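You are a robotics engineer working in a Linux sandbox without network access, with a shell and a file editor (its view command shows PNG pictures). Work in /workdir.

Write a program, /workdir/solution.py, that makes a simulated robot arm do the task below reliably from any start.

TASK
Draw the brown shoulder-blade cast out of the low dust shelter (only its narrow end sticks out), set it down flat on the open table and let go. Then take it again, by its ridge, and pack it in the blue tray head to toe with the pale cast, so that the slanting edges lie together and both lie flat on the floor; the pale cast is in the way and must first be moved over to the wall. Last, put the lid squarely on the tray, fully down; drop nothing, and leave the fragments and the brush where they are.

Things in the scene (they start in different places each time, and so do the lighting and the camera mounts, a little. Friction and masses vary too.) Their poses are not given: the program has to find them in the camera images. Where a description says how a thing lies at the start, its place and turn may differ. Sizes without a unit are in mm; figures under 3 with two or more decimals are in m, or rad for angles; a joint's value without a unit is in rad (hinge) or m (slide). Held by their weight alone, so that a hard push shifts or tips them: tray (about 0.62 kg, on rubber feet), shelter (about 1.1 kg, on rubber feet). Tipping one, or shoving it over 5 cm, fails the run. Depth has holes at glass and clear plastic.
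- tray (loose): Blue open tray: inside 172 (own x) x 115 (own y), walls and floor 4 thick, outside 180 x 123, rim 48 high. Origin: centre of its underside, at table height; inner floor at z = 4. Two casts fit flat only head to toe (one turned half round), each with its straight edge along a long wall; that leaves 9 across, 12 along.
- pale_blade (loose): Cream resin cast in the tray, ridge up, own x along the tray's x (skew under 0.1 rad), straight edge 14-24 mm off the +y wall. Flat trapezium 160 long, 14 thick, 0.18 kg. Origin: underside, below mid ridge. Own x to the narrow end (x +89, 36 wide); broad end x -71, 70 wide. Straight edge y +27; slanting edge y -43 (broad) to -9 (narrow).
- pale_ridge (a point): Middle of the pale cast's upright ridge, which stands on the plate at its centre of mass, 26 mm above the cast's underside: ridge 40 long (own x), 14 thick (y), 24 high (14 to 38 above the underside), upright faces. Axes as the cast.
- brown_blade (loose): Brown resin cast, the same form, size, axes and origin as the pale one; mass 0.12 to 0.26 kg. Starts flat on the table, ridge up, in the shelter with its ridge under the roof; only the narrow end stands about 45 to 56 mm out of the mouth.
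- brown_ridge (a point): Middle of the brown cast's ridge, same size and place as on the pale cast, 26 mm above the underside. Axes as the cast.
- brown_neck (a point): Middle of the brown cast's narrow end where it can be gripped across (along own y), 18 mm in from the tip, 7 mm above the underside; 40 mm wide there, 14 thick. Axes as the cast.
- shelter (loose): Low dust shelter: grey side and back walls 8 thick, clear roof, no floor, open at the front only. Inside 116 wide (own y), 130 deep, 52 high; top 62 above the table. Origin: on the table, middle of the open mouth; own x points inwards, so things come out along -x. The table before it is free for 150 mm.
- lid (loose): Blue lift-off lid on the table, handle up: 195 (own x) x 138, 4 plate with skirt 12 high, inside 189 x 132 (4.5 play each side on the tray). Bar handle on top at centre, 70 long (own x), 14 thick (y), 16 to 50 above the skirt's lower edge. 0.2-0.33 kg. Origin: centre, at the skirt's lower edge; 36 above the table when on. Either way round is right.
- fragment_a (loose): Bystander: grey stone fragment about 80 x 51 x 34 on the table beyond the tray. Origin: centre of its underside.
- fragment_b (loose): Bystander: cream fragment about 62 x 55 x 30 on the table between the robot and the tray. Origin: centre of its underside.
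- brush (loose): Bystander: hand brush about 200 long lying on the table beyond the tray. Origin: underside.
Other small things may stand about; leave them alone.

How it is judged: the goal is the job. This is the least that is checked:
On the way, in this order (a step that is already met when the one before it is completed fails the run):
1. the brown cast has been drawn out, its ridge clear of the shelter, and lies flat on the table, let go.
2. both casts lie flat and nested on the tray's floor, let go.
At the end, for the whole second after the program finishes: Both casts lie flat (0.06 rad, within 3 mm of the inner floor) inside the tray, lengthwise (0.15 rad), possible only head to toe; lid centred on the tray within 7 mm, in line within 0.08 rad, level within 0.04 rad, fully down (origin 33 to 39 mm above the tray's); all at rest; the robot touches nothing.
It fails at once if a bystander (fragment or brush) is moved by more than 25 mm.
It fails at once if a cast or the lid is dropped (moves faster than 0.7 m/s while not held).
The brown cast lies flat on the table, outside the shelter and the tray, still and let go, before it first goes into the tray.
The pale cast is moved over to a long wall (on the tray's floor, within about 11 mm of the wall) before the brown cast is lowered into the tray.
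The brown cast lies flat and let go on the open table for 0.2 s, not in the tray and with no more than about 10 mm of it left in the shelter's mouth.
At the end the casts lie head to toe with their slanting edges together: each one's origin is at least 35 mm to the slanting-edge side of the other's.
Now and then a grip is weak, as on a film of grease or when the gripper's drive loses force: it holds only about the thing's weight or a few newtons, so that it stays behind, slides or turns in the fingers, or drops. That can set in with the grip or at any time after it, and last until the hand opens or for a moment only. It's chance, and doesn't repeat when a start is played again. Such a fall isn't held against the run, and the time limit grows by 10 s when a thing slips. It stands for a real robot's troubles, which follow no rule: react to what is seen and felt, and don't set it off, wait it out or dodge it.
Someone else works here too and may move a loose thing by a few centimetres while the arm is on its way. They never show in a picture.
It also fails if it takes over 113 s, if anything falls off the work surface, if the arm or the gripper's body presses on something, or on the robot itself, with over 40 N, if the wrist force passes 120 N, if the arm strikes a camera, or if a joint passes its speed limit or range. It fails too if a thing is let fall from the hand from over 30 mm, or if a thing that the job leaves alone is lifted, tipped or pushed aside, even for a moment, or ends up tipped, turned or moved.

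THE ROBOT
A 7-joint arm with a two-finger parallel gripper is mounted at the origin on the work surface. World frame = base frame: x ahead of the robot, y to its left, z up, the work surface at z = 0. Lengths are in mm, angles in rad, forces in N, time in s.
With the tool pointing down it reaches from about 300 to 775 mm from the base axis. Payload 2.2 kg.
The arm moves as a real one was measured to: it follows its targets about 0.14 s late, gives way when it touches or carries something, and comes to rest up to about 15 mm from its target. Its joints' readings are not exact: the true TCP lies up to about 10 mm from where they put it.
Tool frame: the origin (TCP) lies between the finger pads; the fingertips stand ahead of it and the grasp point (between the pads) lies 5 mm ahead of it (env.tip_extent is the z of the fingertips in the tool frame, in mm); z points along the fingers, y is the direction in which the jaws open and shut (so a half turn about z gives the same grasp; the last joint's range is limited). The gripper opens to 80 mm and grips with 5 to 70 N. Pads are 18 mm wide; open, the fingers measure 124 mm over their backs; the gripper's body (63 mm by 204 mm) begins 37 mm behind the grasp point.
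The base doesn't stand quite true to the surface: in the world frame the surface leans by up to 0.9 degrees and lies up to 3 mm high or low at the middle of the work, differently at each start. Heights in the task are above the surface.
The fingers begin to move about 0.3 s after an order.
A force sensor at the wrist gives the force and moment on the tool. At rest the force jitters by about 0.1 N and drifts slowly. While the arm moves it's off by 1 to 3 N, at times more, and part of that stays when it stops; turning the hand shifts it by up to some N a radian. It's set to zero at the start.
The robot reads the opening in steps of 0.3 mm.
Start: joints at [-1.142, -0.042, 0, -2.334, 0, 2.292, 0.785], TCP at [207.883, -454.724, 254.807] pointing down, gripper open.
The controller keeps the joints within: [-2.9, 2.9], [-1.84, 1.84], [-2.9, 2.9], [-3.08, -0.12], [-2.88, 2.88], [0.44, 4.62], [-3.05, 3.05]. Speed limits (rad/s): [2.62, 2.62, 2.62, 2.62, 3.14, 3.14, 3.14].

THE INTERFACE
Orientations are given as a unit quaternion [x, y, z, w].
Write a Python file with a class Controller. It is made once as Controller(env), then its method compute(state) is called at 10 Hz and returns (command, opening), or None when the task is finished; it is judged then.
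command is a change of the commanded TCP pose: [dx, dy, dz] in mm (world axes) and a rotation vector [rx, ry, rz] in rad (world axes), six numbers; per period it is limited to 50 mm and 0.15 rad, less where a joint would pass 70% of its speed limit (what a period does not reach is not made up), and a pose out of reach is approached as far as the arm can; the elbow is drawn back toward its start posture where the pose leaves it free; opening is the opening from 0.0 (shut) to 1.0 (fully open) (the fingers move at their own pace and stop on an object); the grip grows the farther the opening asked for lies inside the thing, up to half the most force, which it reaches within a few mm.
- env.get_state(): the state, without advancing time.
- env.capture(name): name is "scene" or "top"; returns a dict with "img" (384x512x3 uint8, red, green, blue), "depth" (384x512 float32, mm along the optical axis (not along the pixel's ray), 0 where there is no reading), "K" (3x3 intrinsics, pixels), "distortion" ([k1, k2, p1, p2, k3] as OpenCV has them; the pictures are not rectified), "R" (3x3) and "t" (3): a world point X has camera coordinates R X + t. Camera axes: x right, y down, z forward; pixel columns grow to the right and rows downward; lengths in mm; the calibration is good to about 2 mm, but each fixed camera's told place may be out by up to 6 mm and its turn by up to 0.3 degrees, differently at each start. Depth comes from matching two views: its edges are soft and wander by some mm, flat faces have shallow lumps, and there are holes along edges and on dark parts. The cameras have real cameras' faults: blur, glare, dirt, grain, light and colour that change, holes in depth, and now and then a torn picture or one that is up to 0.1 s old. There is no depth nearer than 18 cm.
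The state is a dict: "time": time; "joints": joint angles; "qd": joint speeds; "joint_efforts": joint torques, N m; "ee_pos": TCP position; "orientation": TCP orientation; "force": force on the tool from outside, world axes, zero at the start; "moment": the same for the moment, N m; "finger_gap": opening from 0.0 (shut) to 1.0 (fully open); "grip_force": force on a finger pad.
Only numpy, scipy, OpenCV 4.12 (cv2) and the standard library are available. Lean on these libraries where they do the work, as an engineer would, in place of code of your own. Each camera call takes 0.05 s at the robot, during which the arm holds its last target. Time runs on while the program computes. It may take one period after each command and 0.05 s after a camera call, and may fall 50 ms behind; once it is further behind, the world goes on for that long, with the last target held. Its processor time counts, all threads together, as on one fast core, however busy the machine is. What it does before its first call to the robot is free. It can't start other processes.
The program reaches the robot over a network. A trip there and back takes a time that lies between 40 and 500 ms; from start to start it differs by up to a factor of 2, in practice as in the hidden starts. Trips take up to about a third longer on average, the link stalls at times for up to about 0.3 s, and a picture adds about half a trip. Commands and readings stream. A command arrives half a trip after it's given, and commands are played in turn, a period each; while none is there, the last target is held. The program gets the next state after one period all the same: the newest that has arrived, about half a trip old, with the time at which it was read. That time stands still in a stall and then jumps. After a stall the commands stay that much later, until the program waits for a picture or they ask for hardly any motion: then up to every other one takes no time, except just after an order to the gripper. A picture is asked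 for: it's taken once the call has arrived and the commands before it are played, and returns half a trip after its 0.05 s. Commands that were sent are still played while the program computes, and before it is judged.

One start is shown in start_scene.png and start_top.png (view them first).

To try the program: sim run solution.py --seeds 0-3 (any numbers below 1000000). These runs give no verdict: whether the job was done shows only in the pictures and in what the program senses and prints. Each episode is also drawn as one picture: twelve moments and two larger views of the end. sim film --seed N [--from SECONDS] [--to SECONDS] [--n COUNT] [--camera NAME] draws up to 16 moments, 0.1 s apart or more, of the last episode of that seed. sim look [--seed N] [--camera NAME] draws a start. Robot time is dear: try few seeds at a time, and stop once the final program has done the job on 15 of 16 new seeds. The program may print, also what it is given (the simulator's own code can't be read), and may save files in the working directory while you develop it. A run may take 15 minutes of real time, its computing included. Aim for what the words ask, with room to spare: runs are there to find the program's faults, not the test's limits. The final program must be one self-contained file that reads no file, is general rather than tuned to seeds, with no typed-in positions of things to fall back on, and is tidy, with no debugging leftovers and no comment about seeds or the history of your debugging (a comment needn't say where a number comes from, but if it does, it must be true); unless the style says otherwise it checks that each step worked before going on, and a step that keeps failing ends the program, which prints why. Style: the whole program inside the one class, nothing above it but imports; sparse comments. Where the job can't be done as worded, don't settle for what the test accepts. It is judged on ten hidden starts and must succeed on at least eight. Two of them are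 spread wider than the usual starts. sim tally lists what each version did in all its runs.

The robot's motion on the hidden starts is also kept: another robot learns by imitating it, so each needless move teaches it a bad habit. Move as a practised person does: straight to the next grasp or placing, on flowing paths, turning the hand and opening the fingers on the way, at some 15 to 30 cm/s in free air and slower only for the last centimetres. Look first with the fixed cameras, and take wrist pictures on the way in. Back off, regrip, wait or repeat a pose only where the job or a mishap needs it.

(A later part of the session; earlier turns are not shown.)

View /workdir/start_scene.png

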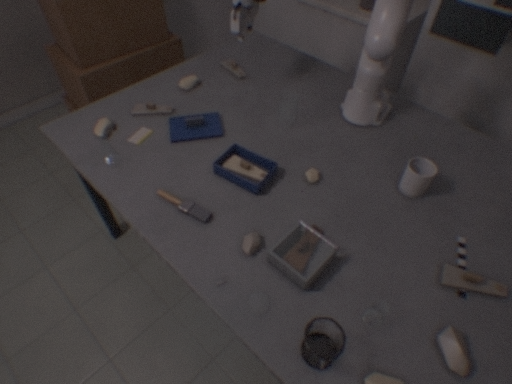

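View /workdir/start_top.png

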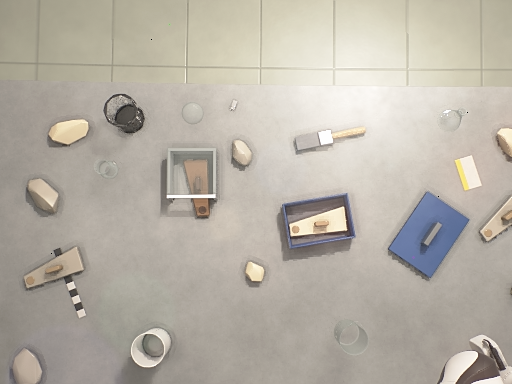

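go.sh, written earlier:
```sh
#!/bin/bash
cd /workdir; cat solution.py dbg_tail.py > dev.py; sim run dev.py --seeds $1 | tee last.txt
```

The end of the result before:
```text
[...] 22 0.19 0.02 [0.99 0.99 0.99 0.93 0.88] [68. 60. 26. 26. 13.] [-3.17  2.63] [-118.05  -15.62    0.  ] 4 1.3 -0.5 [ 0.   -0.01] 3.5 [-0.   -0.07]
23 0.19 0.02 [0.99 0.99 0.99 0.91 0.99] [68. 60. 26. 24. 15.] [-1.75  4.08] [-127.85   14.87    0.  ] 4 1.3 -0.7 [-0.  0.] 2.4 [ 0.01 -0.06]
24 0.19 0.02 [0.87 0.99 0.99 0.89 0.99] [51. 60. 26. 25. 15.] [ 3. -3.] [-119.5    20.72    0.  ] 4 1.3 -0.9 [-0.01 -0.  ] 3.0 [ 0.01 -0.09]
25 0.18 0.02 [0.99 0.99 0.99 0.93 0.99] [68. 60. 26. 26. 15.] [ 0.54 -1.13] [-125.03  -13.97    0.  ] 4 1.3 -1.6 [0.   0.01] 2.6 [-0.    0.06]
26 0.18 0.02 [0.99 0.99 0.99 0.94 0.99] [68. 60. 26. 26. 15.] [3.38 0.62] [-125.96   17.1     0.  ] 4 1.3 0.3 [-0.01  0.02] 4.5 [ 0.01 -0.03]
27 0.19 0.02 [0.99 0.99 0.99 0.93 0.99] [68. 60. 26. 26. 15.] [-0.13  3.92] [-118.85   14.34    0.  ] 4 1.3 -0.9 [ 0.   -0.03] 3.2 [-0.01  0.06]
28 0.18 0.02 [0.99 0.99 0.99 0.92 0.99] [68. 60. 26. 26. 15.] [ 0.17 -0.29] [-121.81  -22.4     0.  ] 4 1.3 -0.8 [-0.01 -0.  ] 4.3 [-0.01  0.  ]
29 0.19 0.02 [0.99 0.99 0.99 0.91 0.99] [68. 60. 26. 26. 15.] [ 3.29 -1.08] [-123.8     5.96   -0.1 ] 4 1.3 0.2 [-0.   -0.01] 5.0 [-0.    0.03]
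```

View /workdir/pics/a.png

```bash
cd /workdir; ./go.sh 0; python3 show.py s0 m
```

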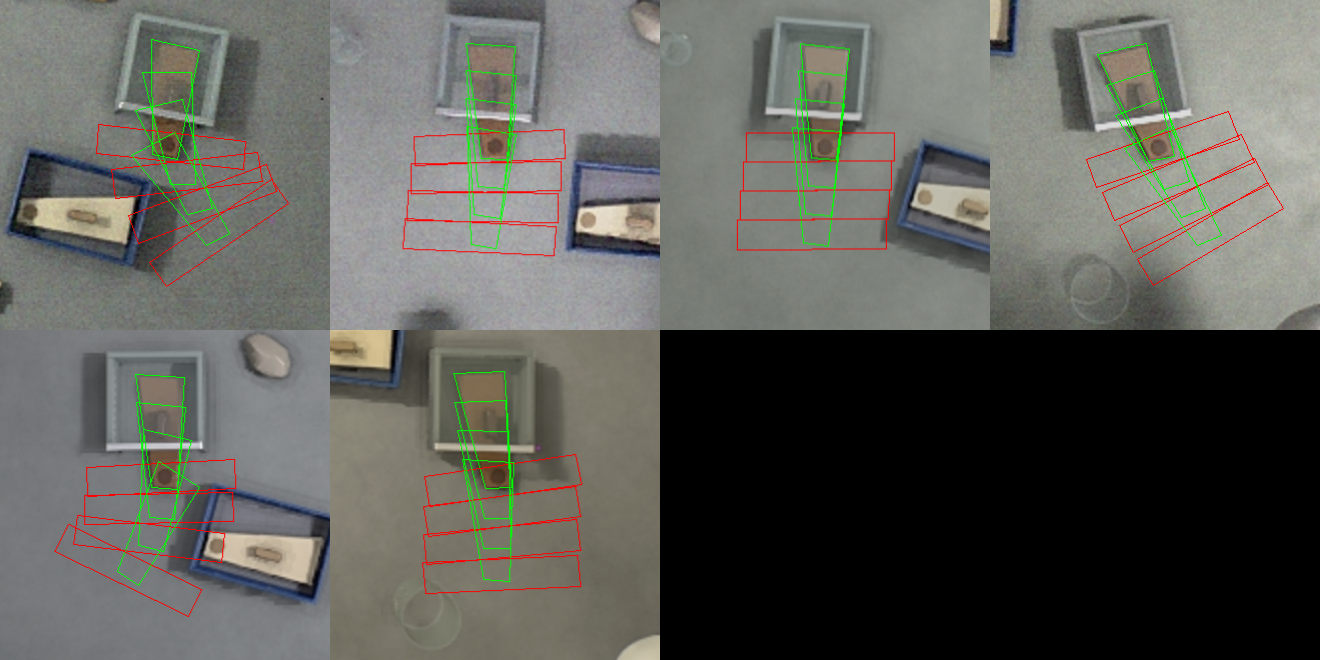

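```text
seed 0: ran (39.77 s, 0.51 s of it while the program computed)
  peaks (forces smoothed over 0.04 s; joint_speed as a share of its limit): {'wrist_N': 7.78, 'joint_speed': 0.39}
  printed:
    The lid stopped 11 mm above its seat.
    Done: the casts are nested and the lid is on.
    /workdir/data/r1799214743123235705.pkl
seed 0 drawn, picture: /workdir/pics/film_34_0.png
1 run
3.1 cap [-4.13  0.13  2.64  0.  ] -> [-0.38  1.88  2.64  0.  ] dz 5.1 err [ 0.54  0.08 -0.71 -0.    0.    0.  ]
3.1     shelter 1 d [0.   0.25 0.  ] ag 0.99 sup 14.8 z 0.0   
3.1     brown 1 d [-0.5  -0.75  0.  ] ag 0.75 sup 9.0 z 0.0   
3.1     tray 1 d [ 0.  -0.5  0. ] ag 0.99 sup 60.0 z 0.0   
3.1     lid 1 d [-0.25 -0.25  0.  ] ag 0.99 sup 68.0 z 0.0  surf -0.0 [-0.01  0.01] 
3.1 plan [-124.41  -11.01    0.  ] (4, 1.3)
4.8 descend 4.2 err [ 1.09 -1.08  4.24 -0.    0.    0.  ] F [-5.37  1.4   6.87]
5.7 grip brown 40.0 34.8 err [ 2.68 -0.54 -0.45 -0.    0.   -0.  ] F [-1.62 -0.67 -0.11]
7.7 descend None err [ 0.73 -0.02 -1.35  0.   -0.   -0.  ] F [-1.85 -0.04  1.05]
8.1     brown 1 d [0.25 3.75 0.03] ag 0.99 sup 15.8 z 0.0  surf 1.8 [-0.02 -0.09] 
10.9 cap [-0.38  1.88  5.58  0.  ] -> [-4.38  4.63  5.58  0.  ] dz 10.9 err [-1.37  1.36  3.32 -0.01  0.01 -0.  ]
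10.9     tray 1 d [-0.5  1.  -0. ] ag 0.99 sup 23.0 z 0.0   
10.9     pale 1 d [ 0.  -0.5 -0. ] ag 0.97 sup 10.6 z 4.0   [-9.94 15.11  0.04]
10.9     brown 1 d [ 0.75  0.   -0.  ] ag 0.99 sup 26.2 z 0.0  surf 0.2 [-0.01 -0.04] 
12.2 descend None err [-0.62  0.37  1.52  0.    0.    0.01] F [-1.52 -2.49 -0.22]
13.0 grip pale 13.8 34.9 err [ 1.96  0.07  0.19 -0.   -0.   -0.  ] F [-0.99 -2.77 -0.62]
13.4 cap [-4.38  4.63  5.58  0.  ] -> [-6.38  3.13  5.58  0.  ] dz 9.7 err [ 2.09  0.27  0.16 -0.   -0.   -0.  ]
13.4     tray 1 d [0.25 0.   0.  ] ag 0.97 sup 25.0 z 0.0   
13.4     pale 1 d [-4.5  -1.75  0.  ] ag 0.97 sup 11.7 z 4.2  surf 4.0 [ 0.01 -0.08] [-10.03  15.38   0.04]
13.4   held offset [-1.88  4.88  5.58 -0.  ]
14.7     tray 1 d [-0.5  0.  -0. ] ag 0.99 sup 27.1 z 0.0   
14.7     pale 1 d [ 1.75  0.25 -0.01] ag 0.97 sup 12.1 z 4.0  surf 6.7 [0.02 0.08] [-11.25  28.4   -0.01]
17.3 cap [-1.88  4.88  5.58 -0.  ] -> [0.12 4.38 5.58 0.  ] dz 11.1 err [ 0.21  0.18 -0.56  0.01 -0.   -0.  ]
17.3     tray 1 d [ 0.  -0.5  0. ] ag 0.99 sup 60.0 z 0.0   
17.3     pale 1 d [-0.5  -6.75  0.01] ag 0.86 sup 6.8 z 4.0  surf 6.0 [-0.01  0.06] [-17.86  26.93  -0.01]
17.3     brown 1 d [-1.   -1.25  0.01] ag 0.97 sup 0.7 z 0.0  surf -0.1 [0. 0.] 
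17.7     brown 2 d [-1.75  1.   -0.02] ag 0.82 sup 10.1 z 0.0  surf -0.1 [0. 0.] 
18.9 descend None err [-1.    1.03  0.42 -0.01 -0.    0.01] F [-1.32 -0.52 -0.27]
19.9 grip brown 13.8 34.9 err [ 1.58 -1.91 -0.39  0.   -0.   -0.  ] F [-1.74 -0.25  0.37]
22.5 cap [0.12 4.38 5.58 0.  ] -> [-4.12  2.62  5.58  0.  ] dz 11.1 err [-1.51 -0.46 -0.54 -0.    0.    0.  ]
22.5     tray 1 d [-0.5   1.5   0.01] ag 0.98 sup 5.1 z 0.0   
22.5     brown 1 d [-3.75  1.25  0.01] ag 0.90 sup 8.7 z 71.5   [  9.52 -23.55  -0.01]
22.5   held offset [-0.38  1.38  5.58 -0.01]
24.3 descend -0.6 err [-1.06 -0.87 -0.57  0.   -0.    0.  ] F [-5.66 -2.35  6.37]
24.7     tray 1 d [ 1.75 -1.5  -0.  ] ag 0.97 sup 10.3 z 0.0   
24.7     brown 1 d [-1.    0.5  -0.01] ag 0.97 sup 9.3 z 4.0   [  9.2  -27.11  -0.01]
26.9 cap [-0.38  1.38  5.29 -0.01] -> [-5.38  8.38  5.29  0.  ] dz 12.1 err [-1.44 -0.63 -1.29  0.   -0.    0.  ]
26.9     tray 1 d [ 0.25 -0.25 -0.01] ag 0.99 sup 60.0 z 0.0   
26.9     pale 1 d [1.   6.75 0.01] ag 0.90 sup 22.5 z 4.0  surf 5.4 [0.01 0.03] [-11.11  27.92  -0.  ]
26.9     brown 1 d [ 0.   -0.5   0.01] ag 0.99 sup 26.2 z 4.0  surf 4.1 [-0.02  0.  ] [  8.72 -27.25   0.  ]
26.9     lid 1 d [-0.25  0.25  0.01] ag 0.98 sup 5.6 z 0.0  surf 0.4 [0. 0.] 
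28.2 descend None err [-2.44  0.21  5.39  0.   -0.   -0.  ] F [-1.34 -1.08 -0.79]
29.4 grip lid 13.8 35.0 err [ 2.49 -0.62  1.13 -0.    0.   -0.  ] F [-1.61 -1.64  0.06]
31.6 cap [-5.38  8.38  5.29  0.  ] -> [-10.62   3.62   5.29   0.  ] dz 10.7 err [-0.96 -3.54 -3.4  -0.01 -0.    0.01]
31.6     lid 1 d [-5.25 -3.5  -0.02] ag 0.99 sup 27.0 z 70.6  surf 68.9 [ 0.01 -0.02] [42.53  0.26 -0.03]
31.6     tray 1 d [-0.75  0.5   0.01] ag 0.98 sup 2.9 z 0.0   
31.9     tray 2 d [-1.75  0.5   0.02] ag 0.98 sup 14.2 z 0.0   
31.9   held offset [-5.38  7.12  5.29  0.02]
33.5 descend 10.6 err [ 1.37  1.96 10.59  0.01  0.   -0.02] F [-1.3  -2.9   1.17]
34.7 cap [-5.38  7.12  5.29  0.02] -> [-6.62  3.62  5.29  0.  ] dz 12.3 err [-3.67  1.   -3.25 -0.    0.    0.01]
34.7     lid 1 d [-4.25 -4.   -0.01] ag 0.99 sup 24.1 z 70.7  surf 71.4 [-0.  0.] [43.66  6.55  0.01]
34.7     tray 1 d [ 1.    0.   -0.01] ag 0.98 sup 3.0 z 0.0   
34.7   held offset [-2.38  7.62  5.29  0.01]
36.5 descend 0.9 err [-0.97  0.77  0.92  0.   -0.   -0.  ] F [-3.01 -2.25  1.66]
38.4 cap [-2.38  7.62  5.29  0.01] -> [-8.12  3.62  5.29  0.  ] dz 7.6 err [ 2.65  1.47  5.45 -0.    0.   -0.01]
38.4     lid 1 d [1.5 1.5 0. ] ag 0.99 sup 22.1 z 36.0  surf 37.6 [-0.  0.] [ 1.86 -1.02  0.  ]
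```

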